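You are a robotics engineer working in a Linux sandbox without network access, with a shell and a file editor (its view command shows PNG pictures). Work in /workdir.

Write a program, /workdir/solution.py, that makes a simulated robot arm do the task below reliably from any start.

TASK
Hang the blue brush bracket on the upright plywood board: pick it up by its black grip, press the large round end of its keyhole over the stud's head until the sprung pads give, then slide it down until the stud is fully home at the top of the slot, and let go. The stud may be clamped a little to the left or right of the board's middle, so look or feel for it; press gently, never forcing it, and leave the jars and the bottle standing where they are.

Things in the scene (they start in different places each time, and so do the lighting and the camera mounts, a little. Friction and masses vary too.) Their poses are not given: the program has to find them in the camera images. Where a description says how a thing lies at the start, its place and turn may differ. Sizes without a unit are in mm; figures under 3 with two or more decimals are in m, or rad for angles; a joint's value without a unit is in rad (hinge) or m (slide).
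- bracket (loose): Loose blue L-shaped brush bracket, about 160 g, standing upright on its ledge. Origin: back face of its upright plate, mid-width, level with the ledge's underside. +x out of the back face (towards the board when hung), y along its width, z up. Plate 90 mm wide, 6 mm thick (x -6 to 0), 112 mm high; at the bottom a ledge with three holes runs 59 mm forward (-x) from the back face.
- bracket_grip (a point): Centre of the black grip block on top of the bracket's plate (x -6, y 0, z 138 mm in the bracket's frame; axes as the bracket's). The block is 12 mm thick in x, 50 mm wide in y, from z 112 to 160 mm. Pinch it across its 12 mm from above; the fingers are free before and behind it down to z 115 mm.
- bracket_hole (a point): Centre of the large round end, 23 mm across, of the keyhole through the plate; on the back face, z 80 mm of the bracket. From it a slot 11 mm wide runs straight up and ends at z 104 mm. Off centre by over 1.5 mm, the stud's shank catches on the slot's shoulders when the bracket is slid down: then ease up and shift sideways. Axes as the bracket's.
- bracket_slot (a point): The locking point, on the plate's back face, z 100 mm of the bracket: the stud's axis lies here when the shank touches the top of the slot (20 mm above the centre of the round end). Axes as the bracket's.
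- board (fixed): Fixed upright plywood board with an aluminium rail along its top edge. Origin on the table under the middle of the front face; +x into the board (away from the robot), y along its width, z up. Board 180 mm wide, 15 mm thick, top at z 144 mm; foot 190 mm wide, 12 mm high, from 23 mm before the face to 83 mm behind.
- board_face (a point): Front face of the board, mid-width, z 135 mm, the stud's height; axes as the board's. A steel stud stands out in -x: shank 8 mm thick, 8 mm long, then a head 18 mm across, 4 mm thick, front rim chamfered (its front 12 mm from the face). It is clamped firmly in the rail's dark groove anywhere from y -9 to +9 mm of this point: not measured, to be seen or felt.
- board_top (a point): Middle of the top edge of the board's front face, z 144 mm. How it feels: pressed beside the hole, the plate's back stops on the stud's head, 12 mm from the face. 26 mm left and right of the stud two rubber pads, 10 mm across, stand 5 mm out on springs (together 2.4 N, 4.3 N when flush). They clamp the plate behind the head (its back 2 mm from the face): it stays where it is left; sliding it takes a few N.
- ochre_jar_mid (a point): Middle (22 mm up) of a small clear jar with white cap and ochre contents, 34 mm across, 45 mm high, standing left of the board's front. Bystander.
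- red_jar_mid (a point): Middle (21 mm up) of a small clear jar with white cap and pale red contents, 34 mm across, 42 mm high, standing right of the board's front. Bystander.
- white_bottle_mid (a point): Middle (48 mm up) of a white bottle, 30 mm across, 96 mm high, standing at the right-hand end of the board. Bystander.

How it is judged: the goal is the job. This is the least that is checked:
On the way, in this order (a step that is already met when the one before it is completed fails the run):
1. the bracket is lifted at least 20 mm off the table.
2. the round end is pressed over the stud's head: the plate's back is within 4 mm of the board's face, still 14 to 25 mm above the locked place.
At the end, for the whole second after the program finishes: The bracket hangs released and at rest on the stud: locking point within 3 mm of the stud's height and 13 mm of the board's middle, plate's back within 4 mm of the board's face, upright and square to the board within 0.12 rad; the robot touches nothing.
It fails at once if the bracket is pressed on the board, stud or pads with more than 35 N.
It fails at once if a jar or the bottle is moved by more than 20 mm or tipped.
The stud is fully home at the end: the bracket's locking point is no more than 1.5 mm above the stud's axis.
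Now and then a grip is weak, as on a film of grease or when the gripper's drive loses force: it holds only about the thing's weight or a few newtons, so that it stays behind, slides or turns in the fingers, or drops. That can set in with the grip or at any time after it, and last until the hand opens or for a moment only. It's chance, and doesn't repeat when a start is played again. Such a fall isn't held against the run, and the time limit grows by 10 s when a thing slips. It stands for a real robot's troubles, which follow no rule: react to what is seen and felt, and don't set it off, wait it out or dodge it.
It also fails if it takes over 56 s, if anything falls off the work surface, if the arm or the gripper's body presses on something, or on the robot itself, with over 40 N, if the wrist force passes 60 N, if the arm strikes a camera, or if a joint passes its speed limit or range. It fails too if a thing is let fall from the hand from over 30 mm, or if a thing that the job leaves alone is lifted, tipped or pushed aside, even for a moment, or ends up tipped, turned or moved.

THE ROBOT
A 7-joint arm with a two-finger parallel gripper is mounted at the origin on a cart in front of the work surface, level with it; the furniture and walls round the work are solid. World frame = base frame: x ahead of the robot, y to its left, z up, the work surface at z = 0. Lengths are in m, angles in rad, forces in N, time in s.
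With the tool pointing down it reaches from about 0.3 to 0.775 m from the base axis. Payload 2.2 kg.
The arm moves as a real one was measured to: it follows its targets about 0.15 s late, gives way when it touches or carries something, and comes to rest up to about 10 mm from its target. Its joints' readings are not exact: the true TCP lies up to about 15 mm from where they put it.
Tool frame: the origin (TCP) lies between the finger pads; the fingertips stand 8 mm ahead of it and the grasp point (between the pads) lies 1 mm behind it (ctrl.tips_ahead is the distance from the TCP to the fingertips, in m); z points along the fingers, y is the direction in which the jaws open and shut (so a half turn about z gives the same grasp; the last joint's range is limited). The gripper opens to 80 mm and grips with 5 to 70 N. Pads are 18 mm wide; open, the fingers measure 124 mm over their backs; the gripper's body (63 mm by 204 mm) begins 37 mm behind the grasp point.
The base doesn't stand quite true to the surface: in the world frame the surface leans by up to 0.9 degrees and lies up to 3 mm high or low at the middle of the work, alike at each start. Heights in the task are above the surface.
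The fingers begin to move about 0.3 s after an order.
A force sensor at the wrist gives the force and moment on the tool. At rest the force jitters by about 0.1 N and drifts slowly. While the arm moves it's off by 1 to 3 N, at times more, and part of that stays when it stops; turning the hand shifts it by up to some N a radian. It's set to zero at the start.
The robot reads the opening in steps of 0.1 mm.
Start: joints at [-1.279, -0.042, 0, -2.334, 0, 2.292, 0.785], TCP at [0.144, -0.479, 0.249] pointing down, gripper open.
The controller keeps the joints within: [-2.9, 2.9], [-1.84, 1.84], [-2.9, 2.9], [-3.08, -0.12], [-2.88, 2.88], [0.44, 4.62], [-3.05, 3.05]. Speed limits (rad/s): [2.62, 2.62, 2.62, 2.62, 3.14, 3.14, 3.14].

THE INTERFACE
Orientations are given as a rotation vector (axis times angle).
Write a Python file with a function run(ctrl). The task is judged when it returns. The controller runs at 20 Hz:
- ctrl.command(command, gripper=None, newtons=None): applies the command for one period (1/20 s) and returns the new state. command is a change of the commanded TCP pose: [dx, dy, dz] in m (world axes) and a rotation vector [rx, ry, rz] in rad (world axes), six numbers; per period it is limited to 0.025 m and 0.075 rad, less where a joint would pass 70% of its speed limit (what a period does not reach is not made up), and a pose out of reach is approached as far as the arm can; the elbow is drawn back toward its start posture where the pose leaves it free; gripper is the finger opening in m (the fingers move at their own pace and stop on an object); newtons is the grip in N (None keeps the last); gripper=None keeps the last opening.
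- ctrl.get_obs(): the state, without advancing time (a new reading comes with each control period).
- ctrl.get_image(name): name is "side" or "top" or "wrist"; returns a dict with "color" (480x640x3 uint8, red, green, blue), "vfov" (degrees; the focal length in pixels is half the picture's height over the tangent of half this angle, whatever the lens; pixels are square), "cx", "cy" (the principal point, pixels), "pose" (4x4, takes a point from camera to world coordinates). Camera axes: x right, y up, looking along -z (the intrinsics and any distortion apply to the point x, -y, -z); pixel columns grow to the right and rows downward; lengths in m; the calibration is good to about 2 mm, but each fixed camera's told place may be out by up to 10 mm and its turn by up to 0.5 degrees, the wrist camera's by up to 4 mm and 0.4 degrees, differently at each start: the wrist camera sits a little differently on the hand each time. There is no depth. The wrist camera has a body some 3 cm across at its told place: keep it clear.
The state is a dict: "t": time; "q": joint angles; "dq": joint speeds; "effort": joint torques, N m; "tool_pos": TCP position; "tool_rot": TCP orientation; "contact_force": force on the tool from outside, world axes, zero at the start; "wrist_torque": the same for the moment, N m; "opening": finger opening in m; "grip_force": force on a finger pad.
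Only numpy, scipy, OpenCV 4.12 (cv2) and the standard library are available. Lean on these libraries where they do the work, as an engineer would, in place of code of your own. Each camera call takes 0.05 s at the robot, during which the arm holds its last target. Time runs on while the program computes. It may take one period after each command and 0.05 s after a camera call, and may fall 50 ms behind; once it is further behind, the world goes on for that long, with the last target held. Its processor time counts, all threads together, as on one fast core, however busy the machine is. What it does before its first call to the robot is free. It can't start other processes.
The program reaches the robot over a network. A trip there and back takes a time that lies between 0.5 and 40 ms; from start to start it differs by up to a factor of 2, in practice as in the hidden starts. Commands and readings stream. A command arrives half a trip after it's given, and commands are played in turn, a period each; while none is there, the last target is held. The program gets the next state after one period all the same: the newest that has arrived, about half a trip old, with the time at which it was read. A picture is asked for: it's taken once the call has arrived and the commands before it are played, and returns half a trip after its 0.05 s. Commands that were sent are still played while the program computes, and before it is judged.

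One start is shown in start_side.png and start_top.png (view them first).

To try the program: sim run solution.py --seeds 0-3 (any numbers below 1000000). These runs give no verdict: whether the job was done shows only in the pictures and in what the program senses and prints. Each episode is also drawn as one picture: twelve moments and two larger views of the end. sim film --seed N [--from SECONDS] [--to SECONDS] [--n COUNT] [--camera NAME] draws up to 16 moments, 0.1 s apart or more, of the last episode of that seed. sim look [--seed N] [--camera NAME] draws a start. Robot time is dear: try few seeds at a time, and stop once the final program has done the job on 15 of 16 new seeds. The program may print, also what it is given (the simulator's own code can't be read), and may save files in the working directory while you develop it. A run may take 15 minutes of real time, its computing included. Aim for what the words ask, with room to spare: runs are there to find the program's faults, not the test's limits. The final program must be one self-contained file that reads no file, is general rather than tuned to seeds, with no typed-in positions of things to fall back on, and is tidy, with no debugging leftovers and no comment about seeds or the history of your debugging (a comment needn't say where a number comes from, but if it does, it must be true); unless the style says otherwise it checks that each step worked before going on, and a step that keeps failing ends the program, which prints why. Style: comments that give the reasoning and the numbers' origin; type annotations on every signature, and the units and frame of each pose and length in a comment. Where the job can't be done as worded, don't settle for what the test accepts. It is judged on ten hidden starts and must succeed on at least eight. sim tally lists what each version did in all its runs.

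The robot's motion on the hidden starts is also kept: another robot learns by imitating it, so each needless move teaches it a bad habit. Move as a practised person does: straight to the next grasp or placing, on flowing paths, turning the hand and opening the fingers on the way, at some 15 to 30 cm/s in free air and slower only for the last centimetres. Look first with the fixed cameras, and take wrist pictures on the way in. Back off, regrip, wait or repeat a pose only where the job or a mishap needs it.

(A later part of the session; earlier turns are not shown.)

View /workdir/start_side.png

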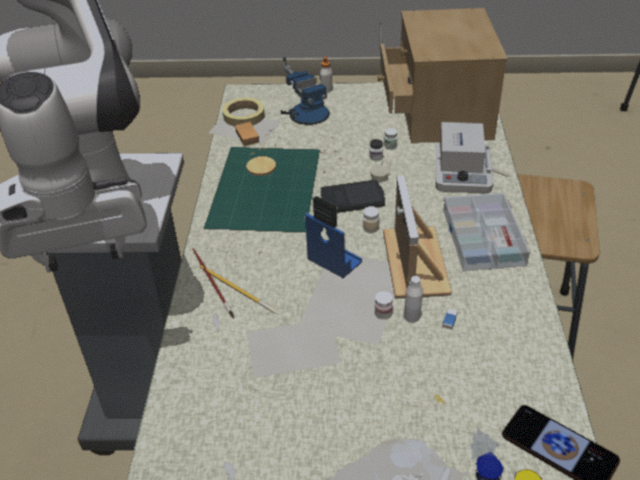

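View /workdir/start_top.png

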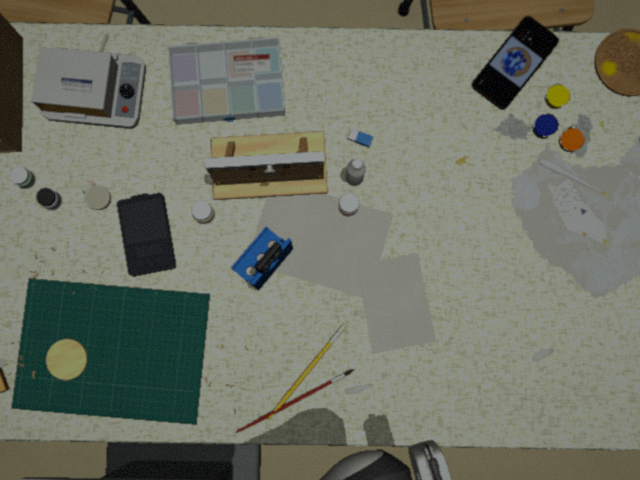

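```bash
cd /workdir; sed -i "s/name='r%d'%(int(_tm.time()\*1000)%10\*\*8)/name='r'+_os.urandom(3).hex()/" dev/wrap.py; python3 dev/show.py r22899530 1 3 4 5 6 8;  cp m.png m2.png; python3 dev/show.py r22899529 1 3 4 5 6 8
```

View /workdir/m2.png

View /workdir/m.png

```text
[(0, 'wrist', 0.27), (1, 'top', 0.27), (2, 'wrist', 1.47), (3, 'wrist', 1.83), (4, 'wrist', 3.65), (5, 'wrist', 4.87), (6, 'wrist', 5.58), (7, 'wrist', 8.34), (8, 'wrist', 9.41)]
[(0, 'wrist', 0.24), (1, 'top', 0.24), (2, 'wrist', 1.54), (3, 'wrist', 1.81), (4, 'wrist', 3.67), (5, 'wrist', 4.49), (6, 'wrist', 5.2), (7, 'wrist', 8.01), (8, 'wrist', 9.07)]
```

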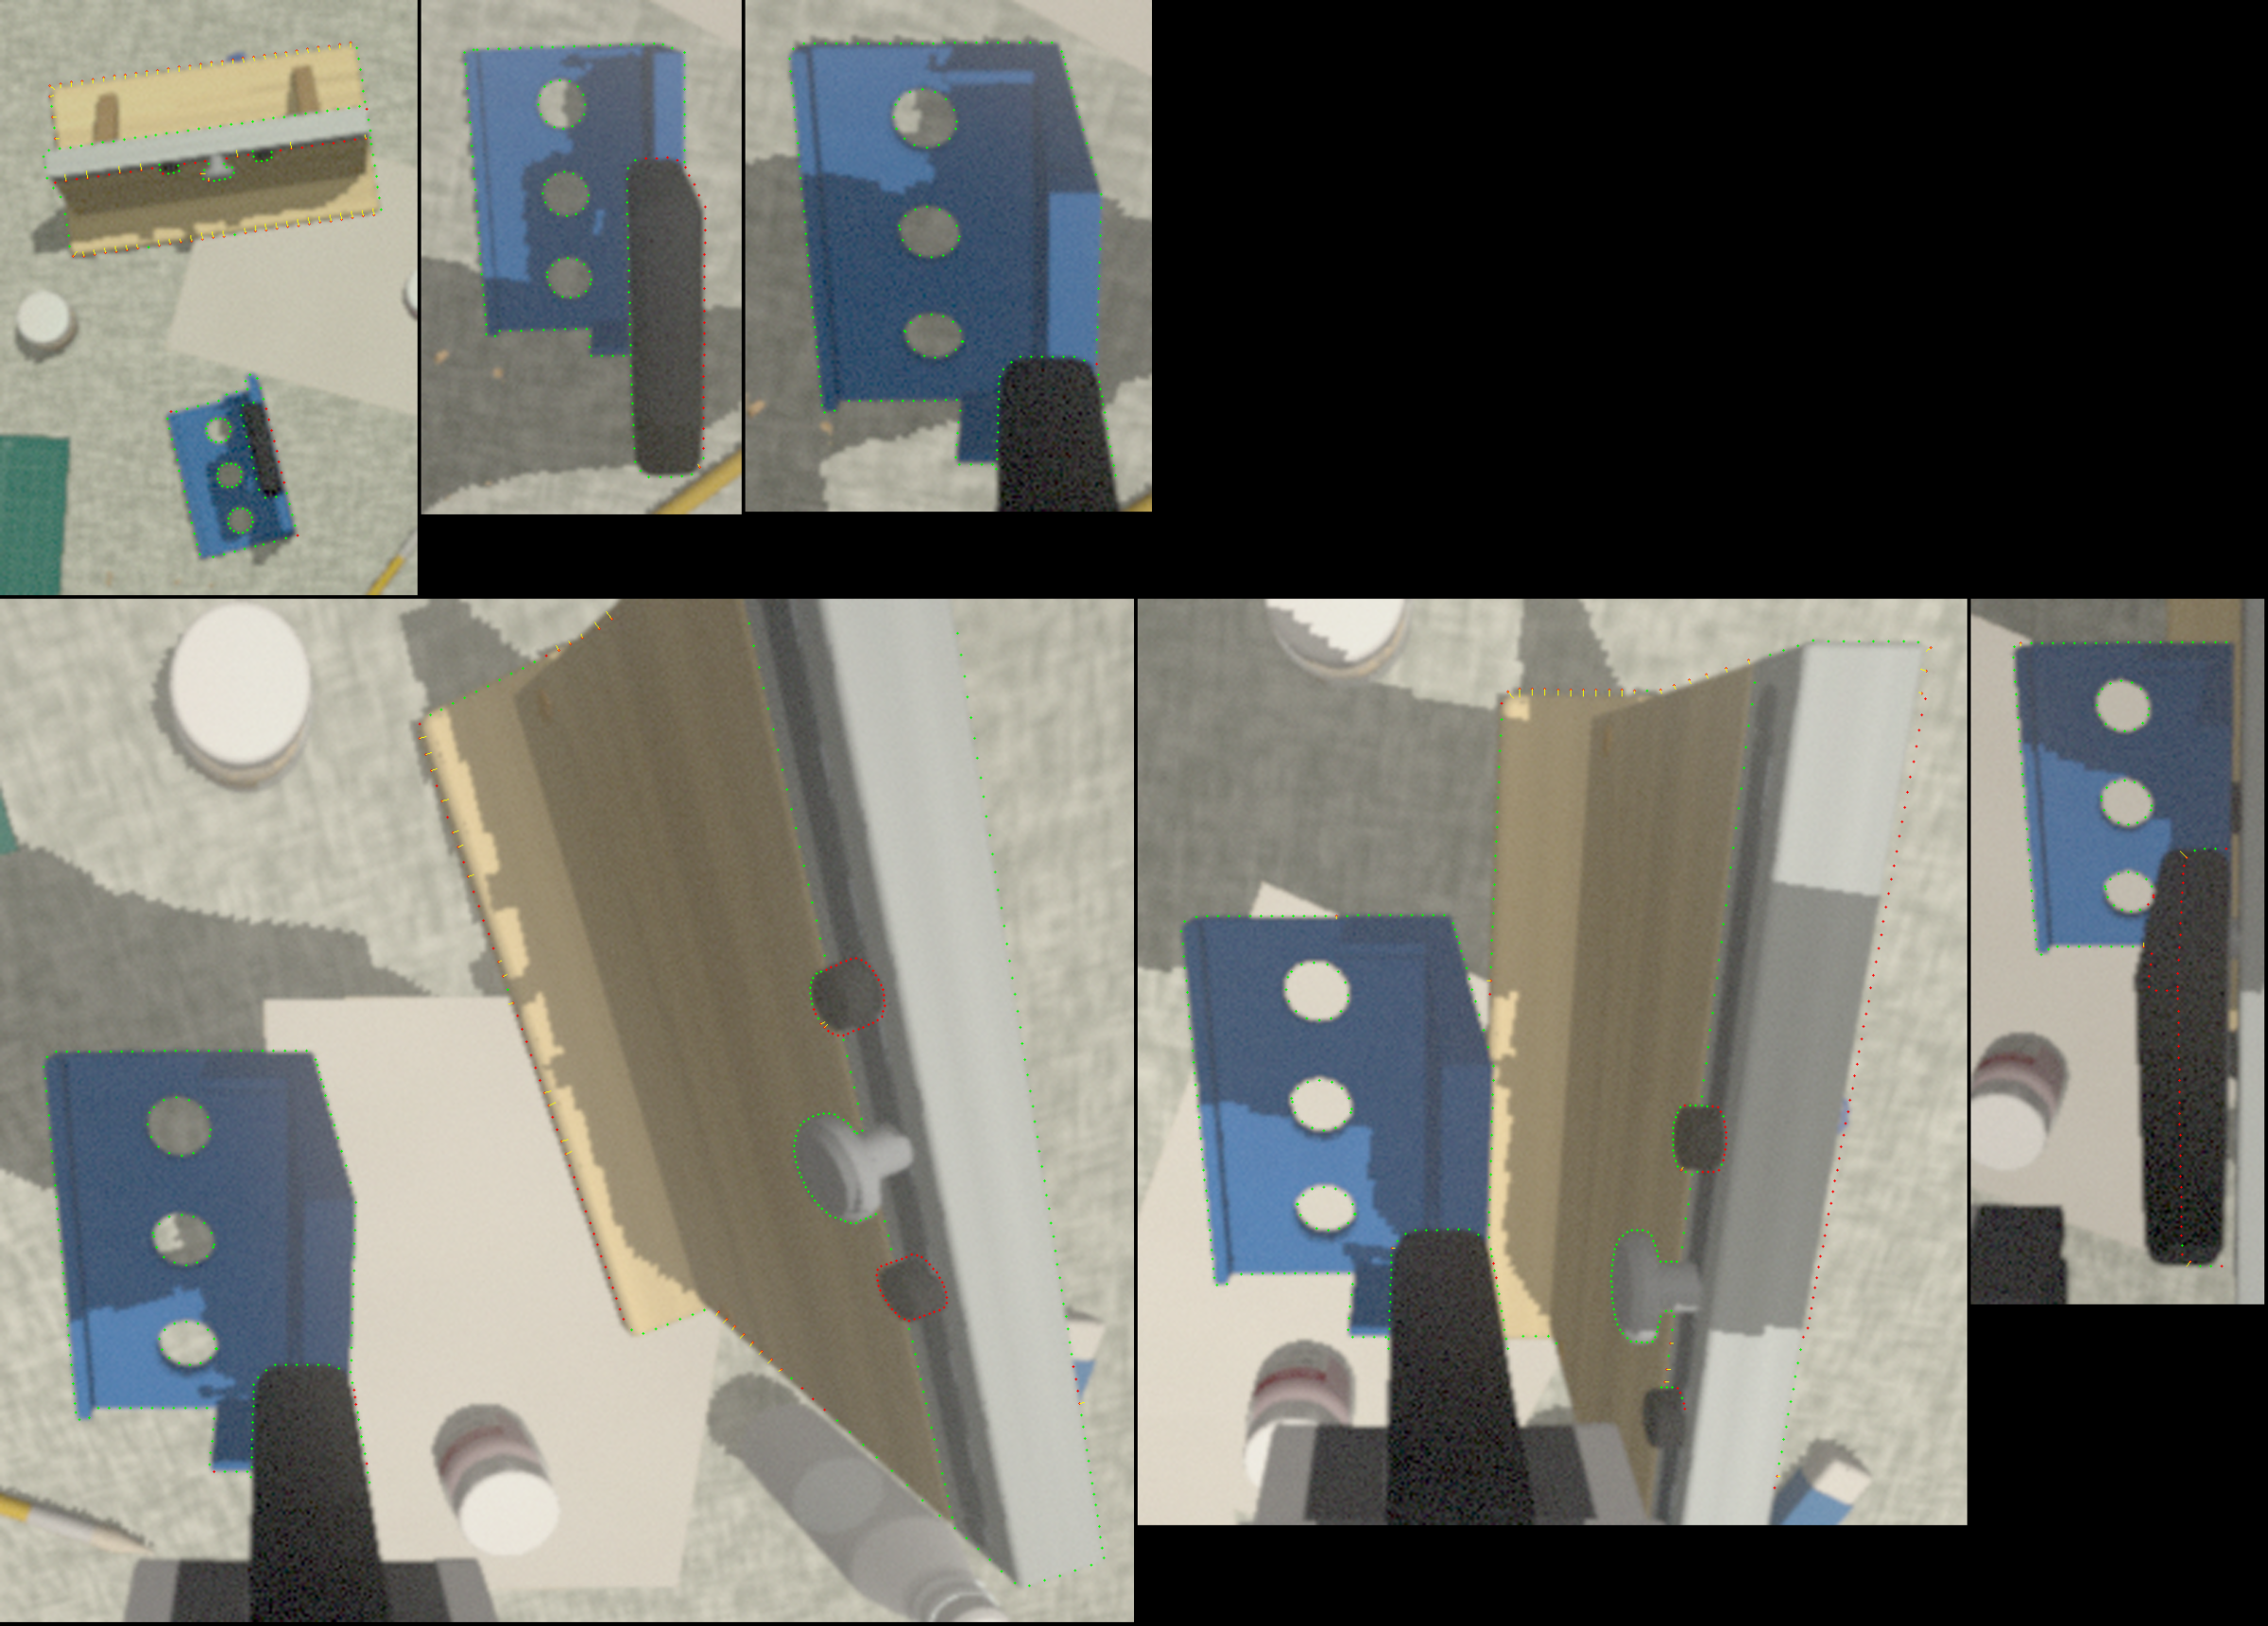

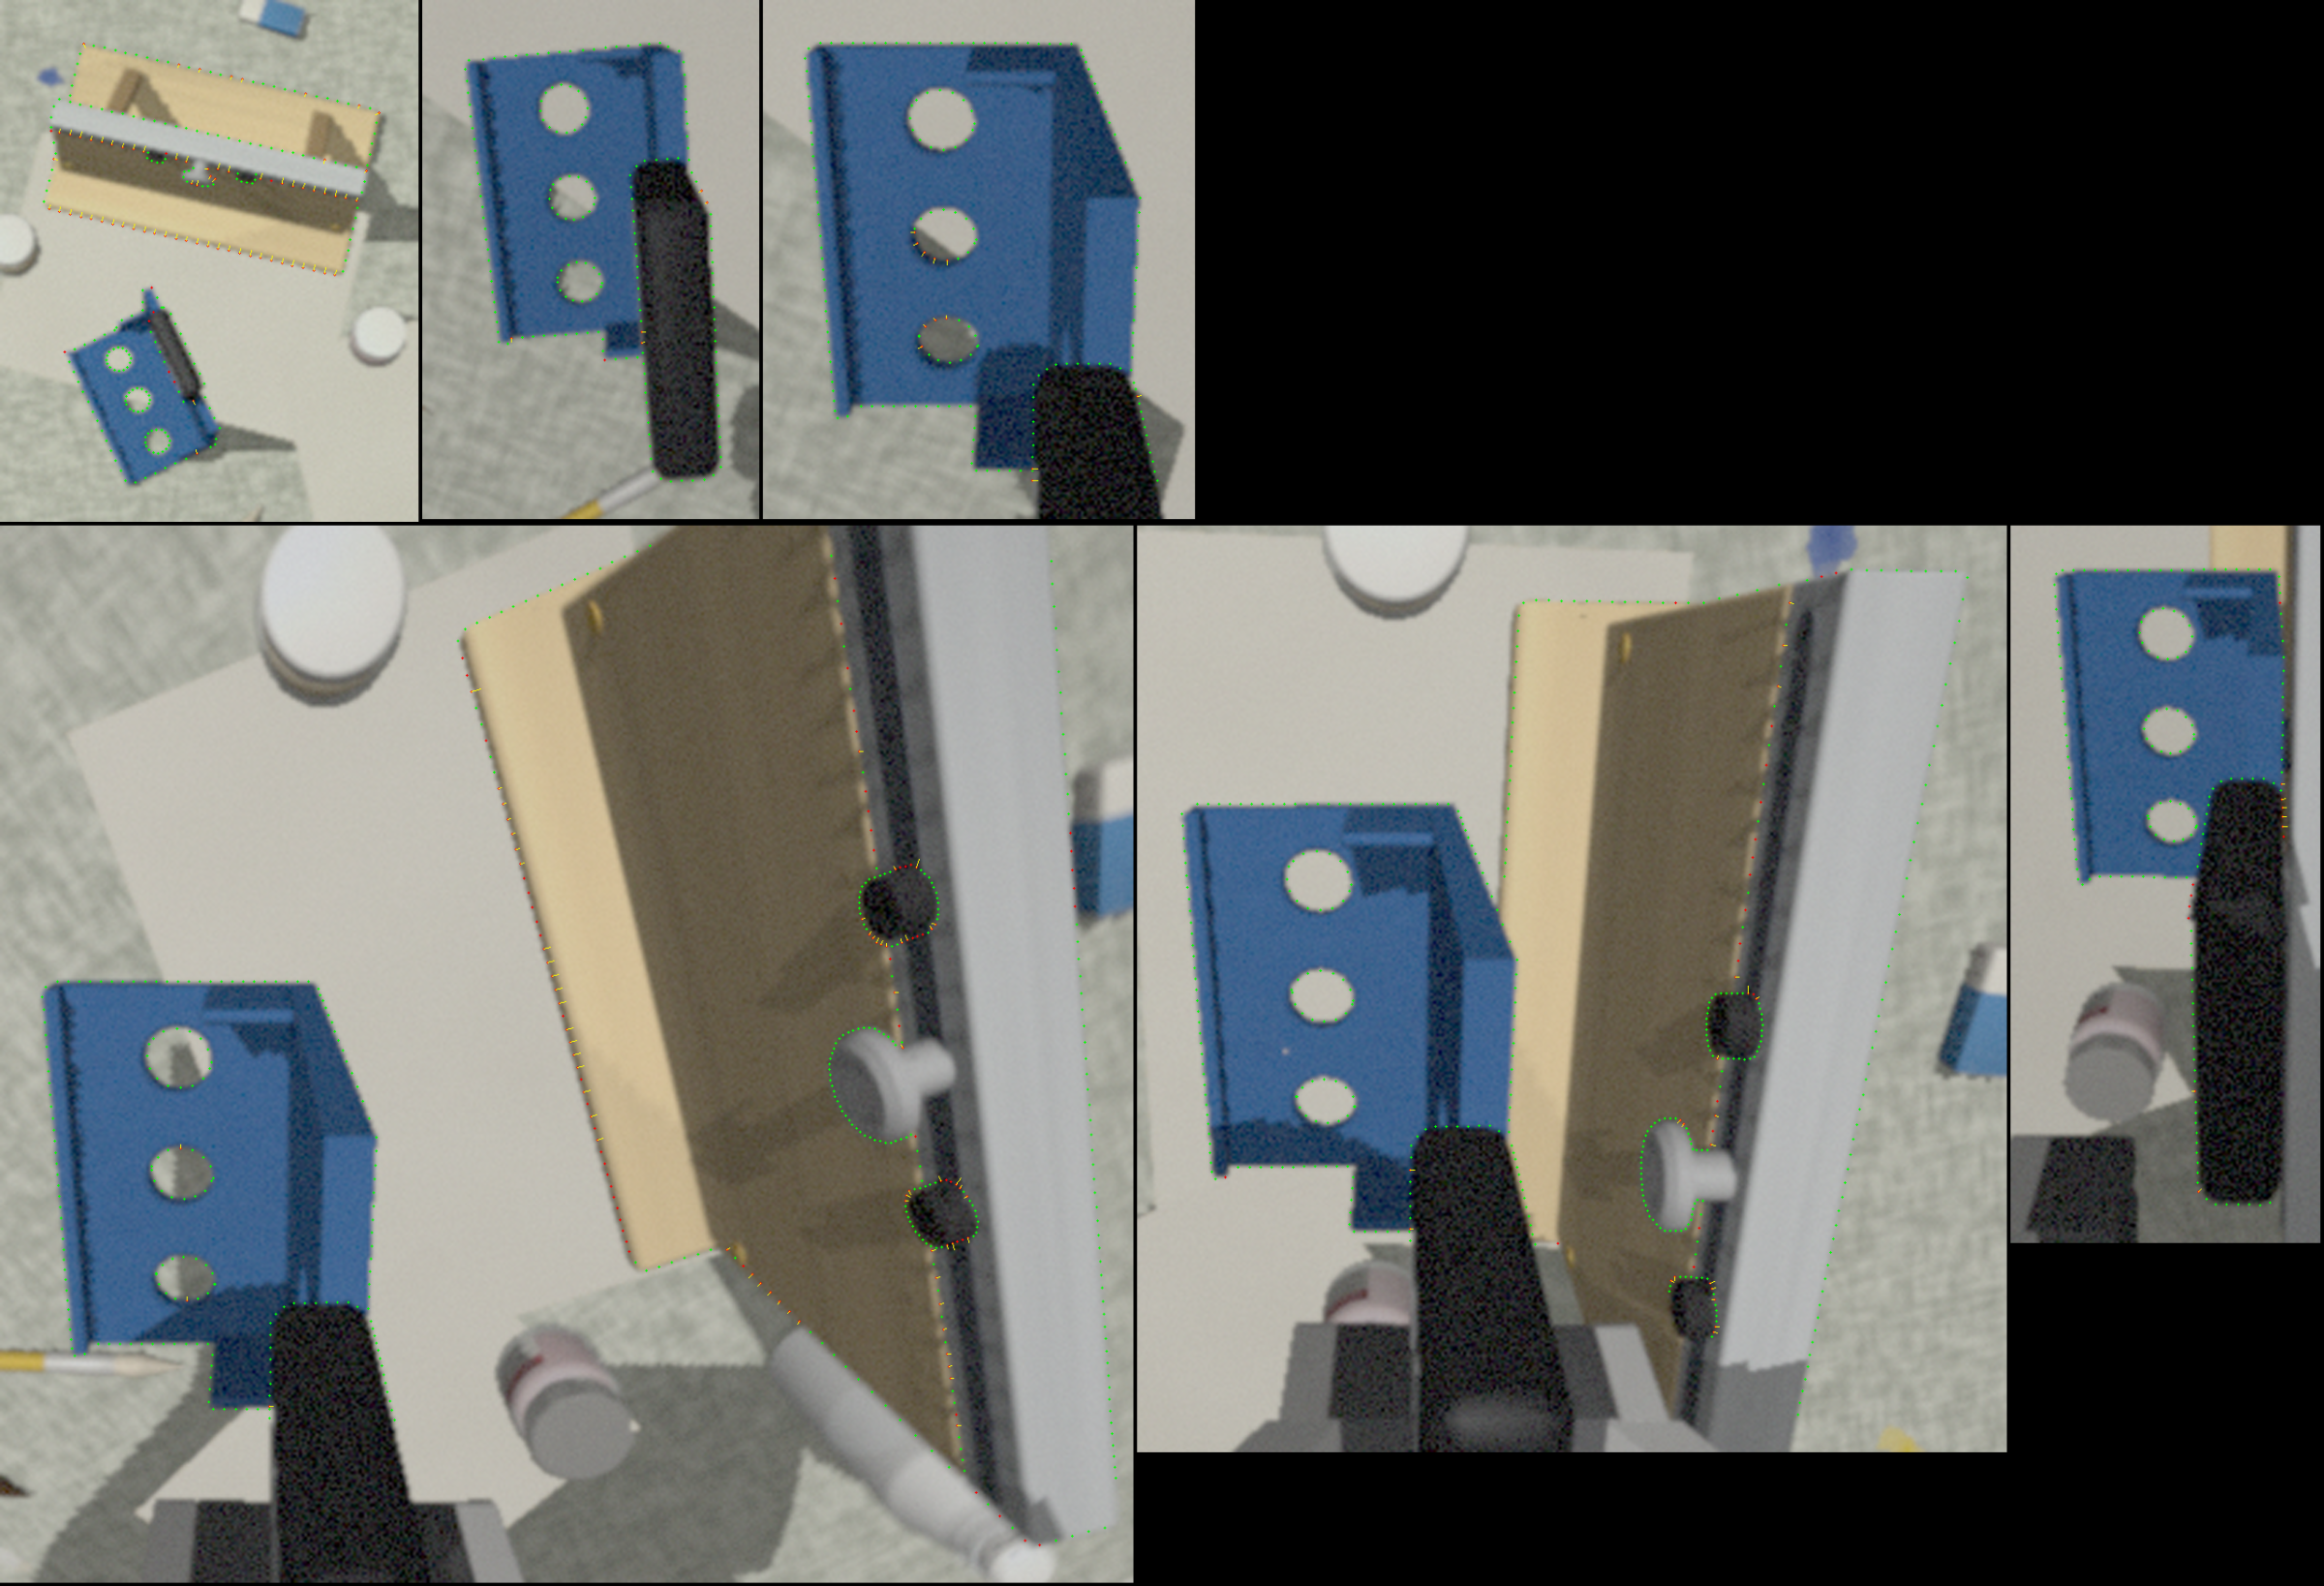

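```bash
cd /workdir; python3 - <<'E'
s=open('solution.py').read()
def rep(a,b):
    global s
    assert a in s,a
    s=s.replace(a,b)
rep("-np.log(np.clip(profile.max(2), 8, 45)) / 0.7","-np.log(np.clip(profile.max(2), 10, 90)) / 0.6")
rep("""profile[:, 0""" if False else """    grey = """ if False else "    light = (profile","""    bare = (inner == METAL) & (outer == OTHER)
    step[bare] = np.maximum(step, abs(np.log(profile[:, 2:2 + count, 2] + 10) - np.log(profile[:, 6:6 + count, 2] + 10)) / 0.3)[bare]
    light = (profile""")
rep("np.where(inner == BLACK, 0.0, 0.9)","np.where((inner == BLACK) | bare, 0.0, 0.9)")
rep("box((-23, 83), (-95, 95), (0, 12), 1.2)","box((-22, 82), (-94, 94), (0, 12), 1.2)")
rep("""        self.aim = moved(self.aim, velocity * DT)
        focus = pose(self.focus)
""","""        focus = pose(self.focus)
        self.aim = moved(self.aim @ focus, velocity * DT) @ inv(focus)
""")
rep("gap = difference(goal, self.aim)\n        if spin","gap = difference(goal @ pose(self.focus), self.aim @ pose(self.focus))\n        if spin")
rep("if off < 0.035 and","if off < 0.022 and")
rep("min(0.05, 0.8 * off)","min(0.05, 0.9 * off)")
rep("(0, 0.012, 0)","(0, 0.006, 0)")
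rep("""arm.step(np.r_[axes @ [speed, *(0.002 * force[1:])], 0, 0, 0], correct=False)""","""self.comply([speed, *(0.002 * force[1:])])""")
rep("""arm.step(np.r_[axes @ [0.003 * (force[0] + 6), 0.003 * force[1], -0.03], 0, 0, 0], correct=False)""","""self.comply([0.003 * (force[0] + 5.5), 0.003 * force[1], -0.03])""")
rep("    def press(self):","""    def comply(self, velocity):
        axes = self.board[:3, :3]
        pitch = difference(self.arm.tool @ self.held, self.board)[3:] @ axes[:, 1]
        self.arm.step(np.r_[axes @ velocity, -3.0 * max(pitch - 0.01, 0) * axes[:, 1]], correct=False)

    def press(self):""")
rep("force[0] < -6.5 and at[0] > -0.016","force[0] < (-5.5 if at[0] > -0.002 else -8) and at[0] > -0.016")
rep("        self.bracket = arm.tool @ self.held\n","        self.bracket = self.stud() @ pose([-0.002, 0, 0] - SLOT)\n")
rep("[3 * MM] * 3 + [0.02] * 3, (10, 5, 2)","[2 * MM, 3 * MM, 3 * MM, 0.03, 0.01, 0.01], (6, 3, 2)")
open('solution.py','w').write(s)
E
cat > dev/brief.sh <<'E'
python3 - <<'P'
import re
last=None;mark=set()
for l in open('/workdir/dev/last.log'):
    l=l.rstrip()
    if l.startswith('seed'): mark=set()
    m=re.match(r'\s+(press|slide) \S+ \[\s*(\S+)',l)
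    if m:
        if m[1]=='press' and float(m[2])>-12.5 and 'p' not in mark: mark.add('p');print(l)
        if m[1]=='slide' and 's' not in mark: mark.add('s');print(l)
        last=l;continue
    if 'home [' in l: print(last)
    if 'drawn' in l or 'printed' in l or ' top ' in l: continue
    print(l.replace("peaks (forces smoothed over 0.04 s; joint_speed as a share of its limit)",""))
P
E
bash dev/go.sh 4-11 >/dev/null; bash dev/brief.sh
```

```text
seed 4: ran (9.31 s, 0.11 s of it while the program computed)
  : {'wrist_N': 24.64, 'joint_speed': 0.24}
    REC r78b151
    1.63 bracket [ 459.2 -211.4    0.8] [-0.8 -0.1 11. ] stud 0.0 sup 0.87 0.00
    2.00 bracket [ 460.3 -212.8    2.8] [-1.2 -0.1 10.7] stud 0.0 sup 0.96 0.00
    closed 3.5167 0.011741999999999999 49.966891407966614 [-0.5  2.1  1.9 -0.2 -5.1  2.6]
    3.92 held [-1.   1.2 -0.4] [-0.1  0.1 -0.1] sup 0.91 grip 50.0
    4.63 held [ 0.   0.1 -0.2] [-0.  0. -0.] sup 0.92 grip 50.0
    4.63 board [ 557.9 -284.8    2.4] [ -0.5  -1.1 -13.9] stud 2.8 sup 0.75 0.81
        stud [ 556.21 -280.29  137.36] hole [-105.5   -0.1   10.4]
    5.34 held [-0.1  0.1 -0.1] [ 0. -0.  0.] sup 0.91 grip 50.0
    5.34 board [ 555.7 -286.1    2.4] [ -0.8  -0.8 -14.2] stud 2.8 sup 0.84 0.87
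        stud [ 555.09 -281.01  137.34] hole [-39.3  -0.4  -0.9]
       press 6.26 [-12.3   1.2  -0.7] [-2.   0.   0.3] [ 0.4  0.1 -0. ]
    MISHAP 6.7583 the plate stopped on the stud's head
    0.011741999999999999 50.28322756290436 [-12.99715311   4.60565991  -0.03287372]
    0.011845 51.28799671501838 [-22.45696085   7.59775723   3.89476877]
    0.011845 51.285054741601925 [-23.15143341   6.8733504    4.07470002]
    0.011845 51.2426321912244 [-22.85248498   6.82525108   4.13931516]
seed 5: ran (10.27 s, 0.09 s of it while the program computed)
  : {'wrist_N': 14.9, 'joint_speed': 0.6}
    REC r5e87c3
    1.56 bracket [ 457.9 -244.6    1.8] [ -0.2  -0.6 -39.6] stud 0.0 sup 0.95 0.00
    1.93 bracket [ 458.9 -245.5    4.6] [ -0.7  -1.1 -39.4] stud 0.0 sup 0.98 0.00
    closed 3.3417 0.011741999999999999 49.95938301086426 [-0.4  1.6  2.   0.1 -6.  -0.6]
    3.74 held [-0.6  2.  -0.5] [-0.1  0.2 -0.2] sup 0.88 grip 50.0
    4.46 held [ 0.1 -0.1 -0. ] [ 0.1  0.  -0.1] sup 0.84 grip 50.0
    4.46 board [ 585.  -250.8    2.5] [-0.4 -0.9 -8.8] stud -6.2 sup 0.69 0.77
        stud [ 582.27 -255.61  137.49] hole [-92.4   0.9   7.6]
    5.17 held [-0.2  0.3 -0.3] [-0.1 -0.   0. ] sup 0.81 grip 50.0
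    5.17 board [ 582.8 -253.     3.9] [-1.2 -0.6 -9.6] stud -7.3 sup 0.79 0.82
        stud [ 580.56 -257.01  139.01] hole [-37.4  -0.1  -2.4]
       press 6.08 [-11.5   0.2  -0.9] [ 0.6  0.3 -0.5] [0.2 0.2 0.5]
       slide 6.88 [-0.2 -1.9  0.5] [-5.8  0.9  1.9] [-0.1  1.2  0.3]
       slide 7.78 [ -0.8  -2.3 -19. ] [-8.3  0.8 12.9] [-0.3  1.3  0.2]
    home [ -0.8  -2.3 -19. ] [-8.3  0.8 12.9]
    7.83 held [-0.1  0.3 -0.6] [ 0.2  0.3 -0.1] sup 0.87 grip 50.0
    home seen [ -1.1  -1.8 -19.9]
    final 8.90 [-2.6 -3.   1.1] 0.7868852459016393
seed 6: stopped at 13.01 s: the program stopped with an error, or used up its computing time (13.01 s, 0.1 s of it while the program computed)
  : {'wrist_N': 3.01, 'joint_speed': 0.41}
    REC rde3fd6
    1.47 bracket [ 471.6 -292.1    9.1] [-0.8  0.6 48.2] stud 0.0 sup 0.94 0.00
    1.82 bracket [ 472.3 -293.3    9.4] [-0.8  1.  48.1] stud 0.0 sup 0.93 0.00
    closed 3.2333 0.011741999999999999 49.99918878078461 [-1.2  1.5  1.8 -1.4 -5.6 -1.8]
    3.63 held [-2.4  0.   0.1] [-0.2  0.1  0.2] sup 0.94 grip 50.0
    4.64 held [ 0.  -0.1  0.3] [-0.1  0.  -0. ] sup 0.85 grip 50.0
    4.64 board [ 569.5 -335.3    7.8] [-0.5  0.1 -6.5] stud -3.9 sup 0.49 0.08
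        stud [ 569.37 -337.97  142.79] hole [-92.1   0.6   6.2]
    4.75 held [-0. -0.  0.] [ 0. -0. -0.] sup 0.89 grip 50.0
    4.75 board [ 569.3 -336.4    7.8] [-0.7  0.1 -6.5] stud -2.6 sup 0.50 0.10
        stud [ 569.31 -337.4   142.82] hole [-82.7   1.2   5.6]
    4.86 held [-0.1  0.1 -0.1] [ 0. -0.  0.] sup 0.90 grip 50.0
    4.86 board [ 569.3 -336.5    8.3] [-0.6 -0.1 -6.4] stud -2.4 sup 0.50 0.09
        stud [ 569.07 -337.47  143.27] hole [-76.5   1.    3.4]
    4.97 held [ 0.  0. -0.] [-0.  0.  0.] sup 0.92 grip 50.0
    4.97 board [ 569.3 -336.8    7.7] [-0.5  0.1 -6.5] stud -1.0 sup 0.53 0.09
        stud [ 569.58 -336.7   142.65] hole [-72.7  -0.1   1.8]
    5.08 held [ 0.   0.  -0.1] [-0.  0. -0.] sup 0.92 grip 50.0
    5.08 board [ 569.3 -337.     7.7] [-0.3 -0.  -6.3] stud -1.5 sup 0.54 0.08
        stud [ 569.17 -337.81  142.72] hole [-68.5  -0.9   1.4]
    5.20 held [-0.1 -0.   0.1] [-0. -0. -0.] sup 0.92 grip 50.0
    5.20 board [ 569.1 -337.1    7.3] [-0.2  0.1 -6.3] stud -1.5 sup 0.53 0.08
        stud [ 569.34 -338.17  142.33] hole [-64.   -1.2   1.8]
    5.32 held [ 0.1 -0.   0.1] [-0.  0.  0.] sup 0.92 grip 50.0
    5.32 board [ 569.2 -337.1    6.6] [-0.2  0.2 -6.5] stud -2.1 sup 0.53 0.07
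        stud [ 569.55 -338.82  141.59] hole [-60.1  -0.7   2. ]
    5.43 held [-0.1  0.  -0.1] [ 0. -0.  0.] sup 0.94 grip 50.0
    5.43 board [ 569.1 -337.     6.9] [-0.3  0.2 -6.6] stud -1.1 sup 0.54 0.08
        stud [ 569.57 -337.47  141.86] hole [-57.9  -0.    1.1]
    5.55 held [-0. -0.  0.] [ 0. -0. -0.] sup 0.93 grip 50.0
    5.55 board [ 569.2 -337.     6.6] [-0.3  0.3 -6.6] stud 0.1 sup 0.56 0.12
        stud [ 569.89 -336.23  141.59] hole [-56.8   0.1   0.1]
    5.67 held [-0. -0.  0.] [ 0. -0. -0.] sup 0.93 grip 50.0
    5.67 board [ 569.1 -337.1    6.5] [-0.3  0.3 -6.6] stud -3.0 sup 0.55 0.06
        stud [ 569.56 -339.46  141.51] hole [-56.1  -0.2  -0.3]
    5.78 held [0.1 0.  0. ] [-0.  0. -0.] sup 0.93 grip 50.0
    5.78 board [ 569.  -337.1    7.1] [-0.2  0.2 -6.6] stud -1.9 sup 0.52 0.08
        stud [ 569.44 -338.63  142.07] hole [-55.1  -0.7   0.1]
    5.90 held [ 0. -0.  0.] [ 0. -0.  0.] sup 0.93 grip 50.0
    5.90 board [ 569.1 -337.     6.8] [-0.1  0.3 -6.6] stud 0.2 sup 0.54 0.13
        stud [ 569.75 -336.66  141.8 ] hole [-54.2  -1.    0.9]
    6.02 held [ 0.  0. -0.] [0. 0. 0.] sup 0.92 grip 50.0
    6.02 board [ 569.1 -337.2    6. ] [-0.2  0.3 -6.5] stud -3.4 sup 0.54 0.07
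        stud [ 569.57 -340.33  141.04] hole [-53.7  -0.7   1. ]
    6.13 held [ 0. -0.  0.] [ 0.  0. -0.] sup 0.92 grip 50.0
    6.13 board [ 569.  -337.     7.1] [-0.2  0.2 -6.7] stud -0.2 sup 0.55 0.13
        stud [ 569.61 -336.87  142.05] hole [-53.4  -0.2   0.5]
    6.24 held [-0.  0.  0.] [-0. -0.  0.] sup 0.93 grip 50.0
    6.24 board [ 569.  -337.1    6.9] [-0.3  0.2 -6.7] stud 0.0 sup 0.52 0.12
        stud [ 569.67 -336.47  141.95] hole [-53.3   0.   -0.2]
    6.35 held [-0. -0.  0.] [-0. -0. -0.] sup 0.92 grip 50.0
    6.35 board [ 569.  -337.     7.1] [-0.2  0.2 -6.7] stud -0.0 sup 0.52 0.13
        stud [ 569.63 -336.62  142.06] hole [-52.9  -0.2  -0.3]
    6.46 held [ 0.   0.  -0.1] [-0.  0. -0.] sup 0.93 grip 50.0
    6.46 board [ 569.1 -337.     6.4] [-0.1  0.3 -6.6] stud 0.5 sup 0.54 0.13
        stud [ 569.86 -336.26  141.35] hole [-52.   -0.5  -0.1]
    6.57 held [ 0. -0.  0.] [0. 0. 0.] sup 0.93 grip 50.0
    6.57 board [ 569.  -337.     7.1] [-0.1  0.3 -6.7] stud -0.1 sup 0.52 0.16
        stud [ 569.58 -336.91  142.08] hole [-51.4  -0.6   0.3]
    6.67 held [ 0.  0. -0.] [-0.  0. -0.] sup 0.93 grip 50.0
    6.67 board [ 569.  -337.     9.6] [-0.1 -0.2 -6.6] stud -2.0 sup 0.42 0.17
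        stud [ 568.37 -338.58  144.56] hole [-51.4  -0.4   0.4]
    6.78 held [-0.  0. -0.] [-0. -0. -0.] sup 0.93 grip 50.0
    6.78 board [ 569. -337.    7.] [-0.2  0.2 -6.7] stud 0.0 sup 0.53 0.14
        stud [ 569.59 -336.68  142.03] hole [-51.6  -0.3   0.2]
    6.89 held [ 0.  -0.   0.1] [ 0. -0.  0.] sup 0.93 grip 50.0
    6.89 board [ 569.1 -337.2    6.2] [-0.2  0.3 -6.6] stud -1.7 sup 0.50 0.07
        stud [ 569.65 -338.53  141.2 ] hole [-51.7  -0.2   0. ]
    7.00 held [-0.   0.  -0.1] [-0.  0. -0.] sup 0.93 grip 50.0
    7.00 board [ 569.  -337.     6.7] [-0.2  0.3 -6.7] stud 0.1 sup 0.54 0.15
        stud [ 569.76 -336.59  141.73] hole [-51.7  -0.1  -0.1]
    7.12 held [0. 0. 0.] [-0. -0.  0.] sup 0.94 grip 50.0
    7.12 board [ 569. -337.    7.] [-0.1  0.2 -6.7] stud -0.7 sup 0.52 0.09
        stud [ 569.52 -337.43  142.02] hole [-51.4  -0.1  -0. ]
    7.23 held [ 0.  0. -0.] [-0.  0. -0.] sup 0.93 grip 50.0
    7.23 board [ 569.3 -337.     9.9] [-0.2 -0.3 -6.6] stud -2.2 sup 0.47 0.16
        stud [ 568.28 -338.63  144.86] hole [-51.1  -0.1   0.1]
    7.35 held [ 0. -0.  0.] [0. 0. 0.] sup 0.93 grip 50.0
    7.35 board [ 569.3 -337.1   10.2] [-0.2 -0.4 -6.6] stud -2.5 sup 0.51 0.13
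        stud [ 568.13 -338.92  145.21] hole [-50.9  -0.2   0.2]
    7.47 held [ 0. -0.  0.] [0. 0. 0.] sup 0.92 grip 50.0
    7.47 board [ 569.2 -337.    10.2] [-0.2 -0.4 -6.5] stud -2.5 sup 0.50 0.14
        stud [ 568.05 -338.86  145.2 ] hole [-50.8  -0.1   0.1]
    7.58 held [-0.  0. -0.] [-0. -0.  0.] sup 0.92 grip 50.0
    7.58 board [ 569.1 -337.     9.3] [-0.2 -0.2 -6.6] stud -1.8 sup 0.42 0.14
        stud [ 568.51 -338.26  144.32] hole [-50.9  -0.1  -0. ]
    7.70 held [ 0. -0. -0.] [ 0.  0. -0.] sup 0.92 grip 50.0
    7.70 board [ 569.  -336.9    9. ] [-0.1 -0.1 -6.6] stud -1.7 sup 0.44 0.15
        stud [ 568.66 -338.23  143.97] hole [-50.9  -0.1  -0.1]
    7.82 held [-0.  0. -0.] [-0.  0. -0.] sup 0.93 grip 50.0
    7.82 board [ 569.3 -337.1    6.8] [-0.2  0.1 -6.6] stud -5.1 sup 0.41 0.08
        stud [ 569.01 -341.84  141.8 ] hole [-50.8  -0.1  -0.1]
    7.93 held [0.  0.  0.1] [-0. -0.  0.] sup 0.93 grip 50.0
    7.93 board [ 569.2 -337.    10.1] [-0.2 -0.4 -6.5] stud -2.4 sup 0.49 0.13
        stud [ 568.09 -338.89  145.1 ] hole [-50.6  -0.1   0.1]
    8.05 held [ 0. -0. -0.] [ 0.  0. -0.] sup 0.92 grip 50.0
    8.05 board [ 569.9 -337.1    9.8] [-0.2 -0.6 -6.6] stud -2.1 sup 0.45 0.14
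        stud [ 568.21 -338.53  144.82] hole [-50.5  -0.1   0.2]
    8.16 held [-0. -0.  0.] [ 0. -0.  0.] sup 0.92 grip 50.0
    8.16 board [ 569.4 -337.1   10.2] [-0.2 -0.5 -6.6] stud -2.3 sup 0.55 0.16
        stud [ 568.08 -338.78  145.18] hole [-50.6  -0.1   0.1]
    8.27 held [ 0.  -0.   0.1] [ 0. -0. -0.] sup 0.93 grip 50.0
    8.27 board [ 569.2 -337.    10.3] [-0.2 -0.4 -6.6] stud -2.5 sup 0.50 0.15
        stud [ 568.11 -338.9   145.26] hole [-50.6  -0.1   0. ]
    8.38 held [ 0.  0. -0.] [0. 0. 0.] sup 0.92 grip 50.0
    8.38 board [ 569.3 -337.    10.3] [-0.2 -0.4 -6.6] stud -2.4 sup 0.52 0.15
        stud [ 568.06 -338.88  145.31] hole [-50.6  -0.1  -0. ]
    8.48 held [-0.   0.1 -0.1] [-0.  0. -0.] sup 0.93 grip 50.0
    8.48 board [ 569.2 -337.    10.4] [-0.2 -0.4 -6.6] stud -2.6 sup 0.53 0.12
        stud [ 568.13 -339.06  145.38] hole [-50.5  -0.1  -0.1]
    8.59 held [-0. -0. -0.] [0. 0. 0.] sup 0.94 grip 50.0
    8.59 board [ 569.3 -337.     6.9] [-0.1  0.1 -6.6] stud -5.1 sup 0.43 0.08
        stud [ 568.9  -341.91  141.94] hole [-50.4  -0.1   0. ]
    8.70 held [ 0.  0. -0.] [ 0.  0. -0.] sup 0.94 grip 50.0
    8.70 board [ 569.3 -337.    10.2] [-0.2 -0.4 -6.6] stud -2.3 sup 0.54 0.15
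        stud [ 568.09 -338.82  145.19] hole [-50.4  -0.    0. ]
    8.81 held [0. 0. 0.] [-0. -0. -0.] sup 0.93 grip 50.0
    8.81 board [ 569.2 -337.1   10.6] [-0.2 -0.4 -6.6] stud -2.8 sup 0.54 0.14
        stud [ 567.94 -339.22  145.62] hole [-50.3  -0.    0.1]
    8.92 held [ 0. -0.  0.] [ 0. -0.  0.] sup 0.93 grip 50.0
    8.92 board [ 569.3 -337.    10.4] [-0.2 -0.5 -6.7] stud -2.5 sup 0.53 0.14
        stud [ 568.   -338.94  145.43] hole [-50.3  -0.    0. ]
    9.03 held [-0.   0.  -0.1] [-0.  0.  0.] sup 0.93 grip 50.0
    9.03 board [ 569.6 -337.1    9.9] [-0.2 -0.5 -6.6] stud -2.1 sup 0.51 0.14
        stud [ 568.2  -338.55  144.92] hole [-50.3   0.   -0.1]
    9.14 held [ 0. -0.  0.] [ 0. -0. -0.] Traceback (most recent call last):
      File "/workdir/dev/dev_run.py", line 660, in run
        finally:_pk.dump(_REC,open('/workdir/data/%s.pkl'%name,'wb'))
                ~~~~~~~~^^^^^^^^^^^^^^^^^^^^^^^^^^^^^^^^^^^^^^^^^^^^^
    OSError: [Errno 27] File too large
    sup 0.94 grip 50.0
    9.14 board [ 569.3 -337.1    9.8] [-0.2 -0.4 -6.5] stud -2.0 sup 0.53 0.16
        stud [ 568.22 -338.52  144.76] hole [-50.3  -0.   -0.1]
    9.26 held [ 0. -0.  0.] [-0.  0.  0.] sup 0.93 grip 50.0
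    9.26 board [ 569.1 -337.    10.6] [-0.2 -0.4 -6.6] stud -2.8 sup 0.54 0.15
        stud [ 567.98 -339.26  145.57] hole [-50.2  -0.   -0. ]
    9.38 held [-0.  0. -0.] [-0. -0. -0.] sup 0.94 grip 50.0
    9.38 board [ 568.9 -337.     9.6] [-0.2 -0.2 -6.6] stud -1.8 sup 0.42 0.13
        stud [ 568.41 -338.41  144.64] hole [-50.2  -0.    0. ]
    9.49 held [-0. -0.  0.] [ 0. -0.  0.] sup 0.93 grip 50.0
    9.49 board [ 569.6 -336.9    9.2] [-0.1 -0.4 -6.6] stud -1.7 sup 0.56 0.12
        stud [ 568.42 -338.27  144.23] hole [-50.2  -0.    0.1]
    9.61 held [ 0. -0.  0.] [ 0.  0. -0.] sup 0.94 grip 50.0
    9.61 board [ 569.1 -337.1    9.9] [-0.2 -0.3 -6.6] stud -2.0 sup 0.48 0.16
        stud [ 568.32 -338.53  144.95] hole [-50.2  -0.    0.1]
    9.72 held [ 0. -0. -0.] [0. 0. 0.] sup 0.94 grip 50.0
    9.72 board [ 569.2 -337.1   10.6] [-0.2 -0.4 -6.6] stud -2.5 sup 0.53 0.15
        stud [ 567.99 -338.94  145.58] hole [-50.2  -0.    0. ]
    9.84 held [ 0.  0. -0.] [-0.  0. -0.] sup 0.94 grip 50.0
    9.84 board [ 569.1 -337.1   10.5] [-0.2 -0.4 -6.7] stud -2.6 sup 0.54 0.15
        stud [ 568.04 -339.11  145.51] hole [-50.2  -0.   -0. ]
    9.96 held [ 0. -0.  0.] [ 0. -0. -0.] sup 0.94 grip 50.0
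    9.96 board [ 569.3 -337.1    9.9] [-0.2 -0.3 -6.6] stud -2.0 sup 0.50 0.13
        stud [ 568.26 -338.58  144.95] hole [-50.2  -0.    0. ]
    10.07 held [ 0. -0. -0.] [ 0.  0. -0.] sup 0.93 grip 50.0
    10.07 board [ 569.4 -337.     9.8] [-0.1 -0.3 -6.6] stud -2.1 sup 0.51 0.13
        stud [ 568.35 -338.65  144.77] hole [-50.1  -0.    0.1]
    10.18 held [-0.  0. -0.] [-0.  0.  0.] sup 0.93 grip 50.0
    10.18 board [ 569.3 -337.1    9.9] [-0.2 -0.4 -6.6] stud -1.9 sup 0.51 0.16
        stud [ 568.27 -338.43  144.9 ] hole [-50.1  -0.    0. ]
    10.29 held [ 0. -0.  0.] [-0. -0. -0.] sup 0.94 grip 50.0
    10.29 board [ 569.  -337.1   10. ] [-0.2 -0.2 -6.6] stud -2.3 sup 0.41 0.13
        stud [ 568.22 -338.78  145.04] hole [-50.2  -0.    0. ]
    10.40 held [ 0. -0.  0.] [ 0. -0.  0.] sup 0.94 grip 50.0
    10.40 board [ 569.3 -337.1   10.4] [-0.2 -0.4 -6.6] stud -2.3 sup 0.53 0.12
        stud [ 568.11 -338.82  145.36] hole [-50.2  -0.   -0. ]
    10.51 held [ 0.  0. -0.] [-0.  0. -0.] sup 0.93 grip 50.0
    10.51 board [ 569.  -337.1   10.2] [-0.2 -0.3 -6.6] stud -2.4 sup 0.47 0.15
        stud [ 568.1  -338.9   145.21] hole [-50.1  -0.   -0. ]
    10.62 held [ 0. -0.  0.] [ 0.  0. -0.] sup 0.93 grip 50.0
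    10.62 board [ 569.2 -337.1   10.7] [-0.2 -0.4 -6.6] stud -2.8 sup 0.55 0.14
        stud [ 567.95 -339.28  145.74] hole [-50.1  -0.    0. ]
    10.72 held [-0.  0.  0.] [-0. -0.  0.] sup 0.94 grip 50.0
    10.72 board [ 569.2 -337.1   10.9] [-0.2 -0.5 -6.6] stud -2.9 sup 0.53 0.12
        stud [ 567.82 -339.38  145.94] hole [-50.1  -0.    0.1]
    10.83 held [-0.   0.  -0.1] [-0. -0.  0.] sup 0.94 grip 50.0
    10.83 board [ 569.1 -337.1   10.1] [-0.2 -0.3 -6.6] stud -2.2 sup 0.39 0.15
        stud [ 568.24 -338.76  145.11] hole [-50.1   0.   -0. ]
    10.94 held [ 0.  -0.   0.1] [ 0.  0. -0.] sup 0.94 grip 50.0
    10.94 board [ 569.2 -337.1   10.7] [-0.2 -0.4 -6.6] stud -2.8 sup 0.54 0.13
        stud [ 567.97 -339.26  145.72] hole [-50.1  -0.    0. ]
    11.05 held [-0. -0. -0.] [ 0. -0.  0.] sup 0.94 grip 50.0
    11.05 board [ 569.  -337.1    9.7] [-0.2 -0.2 -6.6] stud -1.9 sup 0.45 0.15
        stud [ 568.45 -338.44  144.67] hole [-50.1  -0.   -0. ]
    11.17 held [ 0.  0. -0.] [-0. -0. -0.] sup 0.94 grip 50.0
    11.17 board [ 569.2 -337.1   10.5] [-0.2 -0.4 -6.6] stud -2.5 sup 0.54 0.15
        stud [ 568.   -339.04  145.54] hole [-50.1   0.   -0. ]
    11.28 held [-0.  0.  0.] [-0.  0.  0.] sup 0.95 grip 50.0
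    11.28 board [ 569.4 -337.1   10.2] [-0.2 -0.5 -6.6] stud -2.3 sup 0.53 0.15
        stud [ 568.11 -338.83  145.22] hole [-50.1   0.    0. ]
    11.40 held [ 0.  -0.   0.1] [ 0. -0. -0.] sup 0.94 grip 50.0
    11.40 board [ 569.7 -337.1    9.4] [-0.1 -0.5 -6.5] stud -5.7 sup 0.53 0.09
        stud [ 567.79 -342.27  144.4 ] hole [-50.1  -0.    0.1]
    11.52 held [-0.   0.  -0.1] [0. 0. 0.] sup 0.94 grip 50.0
    11.52 board [ 569.3 -337.1   10.5] [-0.2 -0.4 -6.6] stud -2.5 sup 0.53 0.15
        stud [ 567.98 -338.99  145.46] hole [-50.1  -0.    0. ]
    11.63 held [0. 0. 0.] [-0. -0. -0.] sup 0.94 grip 50.0
    11.63 board [ 569.5 -337.     9.8] [-0.1 -0.5 -6.5] stud -3.5 sup 0.47 0.06
        stud [ 568.   -340.02  144.81] hole [-50.1   0.   -0. ]
    MISHAP 11.75 could not bring the bracket before the stud in 8 s
    0.011741999999999999 49.996458292007446 [-0.10894215 -0.14691671 -1.23868296]
    0.011741999999999999 49.99717354774475 [ 0.01083216 -0.09638622 -1.36035304]
    0.011741999999999999 49.99734699726105 [ 0.08014966 -0.20143762 -1.08127548]
    0.011741999999999999 49.99675691127777 [ 0.00121324 -0.14619831 -1.17626589]
seed 7: ran (10.33 s, 0.07 s of it while the program computed)
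  : {'wrist_N': 15.68, 'joint_speed': 0.36}
    REC re45779
    1.44 bracket [ 466.7 -422.4    8.6] [ -1.1  -1.3 -63.3] stud 0.0 sup 0.91 0.00
    1.70 bracket [ 467.5 -423.3    9.4] [ -1.2  -1.6 -63.3] stud 0.0 sup 0.98 0.00
    closed 3.1083 0.011741999999999999 49.867621064186096 [-1.2  1.6  1.8 -0.6 -6.6 -4.1]
    3.51 held [1.5 1.5 0.5] [0.1 0.4 0.3] sup 0.98 grip 49.9
    4.47 held [ 0.1 -0.1 -0.2] [-0.  0.  0.] sup 0.99 grip 49.9
    4.47 board [ 600.8 -341.2    8.1] [ -0.7  -0.4 -10.3] stud -1.7 sup 0.77 0.79
        stud [ 599.85 -340.99  143.11] hole [-99.   -5.6   6.9]
    5.23 held [-0.   0.   0.1] [ 0.1 -0.   0. ] sup 0.98 grip 49.9
    5.23 board [ 601.6 -341.8    8.1] [ -1.5  -0.7 -10.6] stud -3.7 sup 0.79 0.92
        stud [ 600.02 -341.54  143.11] hole [-38.1  -1.3  -2.3]
       press 6.15 [-12.   -0.1   0.7] [0.5 0.7 0. ] [-0.1  0.1  0.5]
       slide 6.95 [-0.4 -1.4 -0.3] [-5.8  1.4  0.9] [-0.4  1.5  0.3]
       slide 7.85 [ -0.7  -1.  -18.5] [-9.6  1.5 10.2] [-0.2  1.1 -0.4]
    home [ -0.7  -1.  -18.5] [-9.6  1.5 10.2]
    7.90 held [-0.   0.1  0. ] [0.  0.3 0.2] sup 0.99 grip 49.9
    home seen [ -1.1  -0.8 -18.6]
    final 8.97 [-2.6 -2.3  1.6] 0.9580838323353293
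seed 8: ran (11.59 s, 0.07 s of it while the program computed)
  : {'wrist_N': 12.6, 'joint_speed': 0.43}
    REC r20fbf7
    1.24 bracket [ 399.2 -301.6    5.6] [   1.    -0.8 -155.1] stud 0.0 sup 0.81 0.00
    1.66 bracket [ 400.6 -302.4    7.7] [   1.2   -0.8 -155.3] stud 0.0 sup 0.89 0.00
    closed 3.025 0.011741999999999999 49.91273760795593 [-0.7  1.   1.6 -2.5 -3.9 -1.2]
    3.42 held [-0.8 -0.7  0.1] [ 0.2 -0.1  0.1] sup 0.97 grip 49.9
    5.73 held [-0.1  0.  -0.1] [0.  0.  0.1] sup 0.98 grip 49.9
    5.73 board [ 554.6 -328.6    7.4] [-1.4 -0.3  3.7] stud 6.4 sup 0.73 0.79
        stud [ 553.39 -318.89  142.19] hole [-92.    2.8   6.7]
    6.34 held [ 0.1 -0.1 -0.3] [ 0.  0. -0.] sup 0.99 grip 49.9
    6.34 board [ 555.  -329.5    7.4] [-1.6 -0.2  3.5] stud 6.0 sup 0.71 0.84
        stud [ 553.84 -319.84  142.22] hole [-38.2   3.   -1.2]
       press 7.36 [-12.2   0.5  -1.1] [-0.3  0.4 -0.4] [-0.1  0.3  0.5]
       slide 8.26 [-0.7 -1.  -0.1] [-5.8  0.4  1.5] [-0.5  1.2  0.3]
       slide 9.11 [ -1.4  -0.2 -18.4] [-8.4  1.1 13.2] [ 0.3  1.4 -0.7]
    home [ -1.4  -0.2 -18.4] [-8.4  1.1 13.2]
    9.16 held [-0.1  0.1  0.1] [0.1 0.3 0.3] sup 0.99 grip 50.0
    home seen [ -1.6  -0.  -18.5]
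    final 10.22 [-3.2 -1.8  1.9] 0.9776536312849162
seed 9: ran (11.37 s, 0.07 s of it while the program computed)
  : {'wrist_N': 14.67, 'joint_speed': 0.37}
    REC r70babc
    1.79 bracket [ 460.4 -158.5    5.9] [-0.5  1.2 93.9] stud 0.0 sup 0.79 0.00
    2.06 bracket [ 461.  -159.5    5.4] [-0.5  1.6 93.6] stud 0.0 sup 0.88 0.00
    closed 3.525 0.011741999999999999 50.00099837779999 [-0.7  1.1  1.6 -0.9 -4.2  0.4]
    3.92 held [-3.4  0.2  0.4] [-0.2  0.1 -0.1] sup 0.79 grip 50.0
    5.44 held [-0.2  0.2 -0.6] [-0.   0.1  0. ] sup 0.72 grip 50.0
    5.44 board [ 623.1 -299.2    6.5] [-0.7  0.3  3.8] stud 4.9 sup 0.70 0.76
        stud [ 623.36 -292.52  141.45] hole [-101.6    0.7    6.8]
    6.11 held [ 0.   0.1 -0.1] [-0.1 -0.  -0.1] sup 0.78 grip 50.0
    6.11 board [ 623.  -300.     7.8] [-1.1 -0.1  3.5] stud 4.5 sup 0.76 0.73
        stud [ 622.26 -292.94  142.65] hole [-38.7   0.2  -1.2]
       press 7.08 [-11.5  -0.7  -0.9] [ 0.2 -0.3 -0.5] [ 0.1  0.2 -0. ]
       slide 7.88 [-0.3  0.8  1. ] [-6.4 -0.4  1.5] [ 0.5  1.  -0.3]
       slide 8.88 [ -0.9   0.5 -19.6] [-8.6  2.3  9.9] [ 0.6  1.3 -0.5]
    home [ -0.9   0.5 -19.6] [-8.6  2.3  9.9]
    8.93 held [-0.1 -0.3  0.6] [0.2 0.2 0. ] sup 0.93 grip 50.0
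    home seen [ -1.1   0.4 -19.1]
    final 9.99 [-3.4 -0.8  0.9] 0.8440860215053764
seed 10: ran (6.17 s, 0.09 s of it while the program computed)
  : {'wrist_N': 2.11, 'joint_speed': 0.25}
    REC rb6d81c
    1.36 bracket [ 424.1 -289.1    3.6] [   0.3   -1.4 -104.9] stud 0.0 sup 0.86 0.00
    1.73 bracket [ 425.8 -289.6    5.1] [   0.4   -1.3 -104.7] stud 0.0 sup 0.89 0.00
    closed 3.1417 0.011741999999999999 49.97829079627991 [-0.7  1.7  1.7 -2.7 -3.9  0.4]
    3.54 held [ -0.2  -4.6 -18.9] [-0.5  0.5  0.1] sup 0.99 grip 7.1
    MISHAP 3.5417 the bracket slipped in the fingers
    0.000412 0.0 [-0.06051401 -1.14594976  1.21942092]
    0.000412 0.0 [ 0.21404859 -0.28401208 -0.02277934]
    0.000412 0.0 [ 0.02947861 -0.320593   -0.11069325]
    0.000412 0.0 [-0.02679607 -0.51785339 -0.14717793]
seed 11: ran (11.89 s, 0.08 s of it while the program computed)
  : {'wrist_N': 16.01, 'joint_speed': 0.44}
    REC rd07fa4
    1.30 bracket [ 385.  -252.     1.6] [   0.5    0.1 -175.8] stud 0.0 sup 0.80 0.00
    1.71 bracket [ 385.9 -254.     4.4] [   1.     0.1 -176.2] stud 0.0 sup 0.83 0.00
    closed 3.225 0.011741999999999999 49.57111358642578 [-0.1  2.1  1.4 -2.8 -3.   5.1]
    3.62 held [ 1.8 -0.3  0.9] [ 0.2  0.1 -0.1] sup 0.92 grip 49.6
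    6.04 held [-0.1 -0.2 -0.4] [ 0.1 -0.   0.1] sup 1.00 grip 49.6
    6.04 board [ 561.  -341.8    6.3] [-1.2 -0.6 -9.5] stud 6.1 sup 0.62 0.71
        stud [ 561.02 -332.8   141.16] hole [-92.4   3.6   6.2]
    6.76 held [ 0.1 -0.1 -0.4] [ 0.  0. -0.] sup 0.99 grip 49.6
    6.76 board [ 561.  -342.1    5.8] [ -1.2  -0.6 -10.7] stud 4.7 sup 0.78 0.87
        stud [ 560.98 -334.28  140.69] hole [-36.4   2.9  -2.3]
       press 7.67 [-11.9  -1.6  -0.1] [-0.1  0.1  1.1] [-0.   0.2  0.4]
       slide 8.47 [-1.3 -1.   0.1] [-5.7  0.7  2. ] [-0.2  1.3  0.3]
       slide 9.43 [ -1.9  -1.1 -19. ] [-10.2   1.9  11.8] [ 0.   1.1 -0.4]
    home [ -1.9  -1.1 -19. ] [-10.2   1.9  11.8]
    9.47 held [-0.1  0.1  0.1] [0.2 0.3 0.3] sup 0.98 grip 49.7
    home seen [ -2.3  -0.8 -18.9]
    final 10.53 [-3.7 -2.4  1.8] 0.9027027027027027
8 run
```

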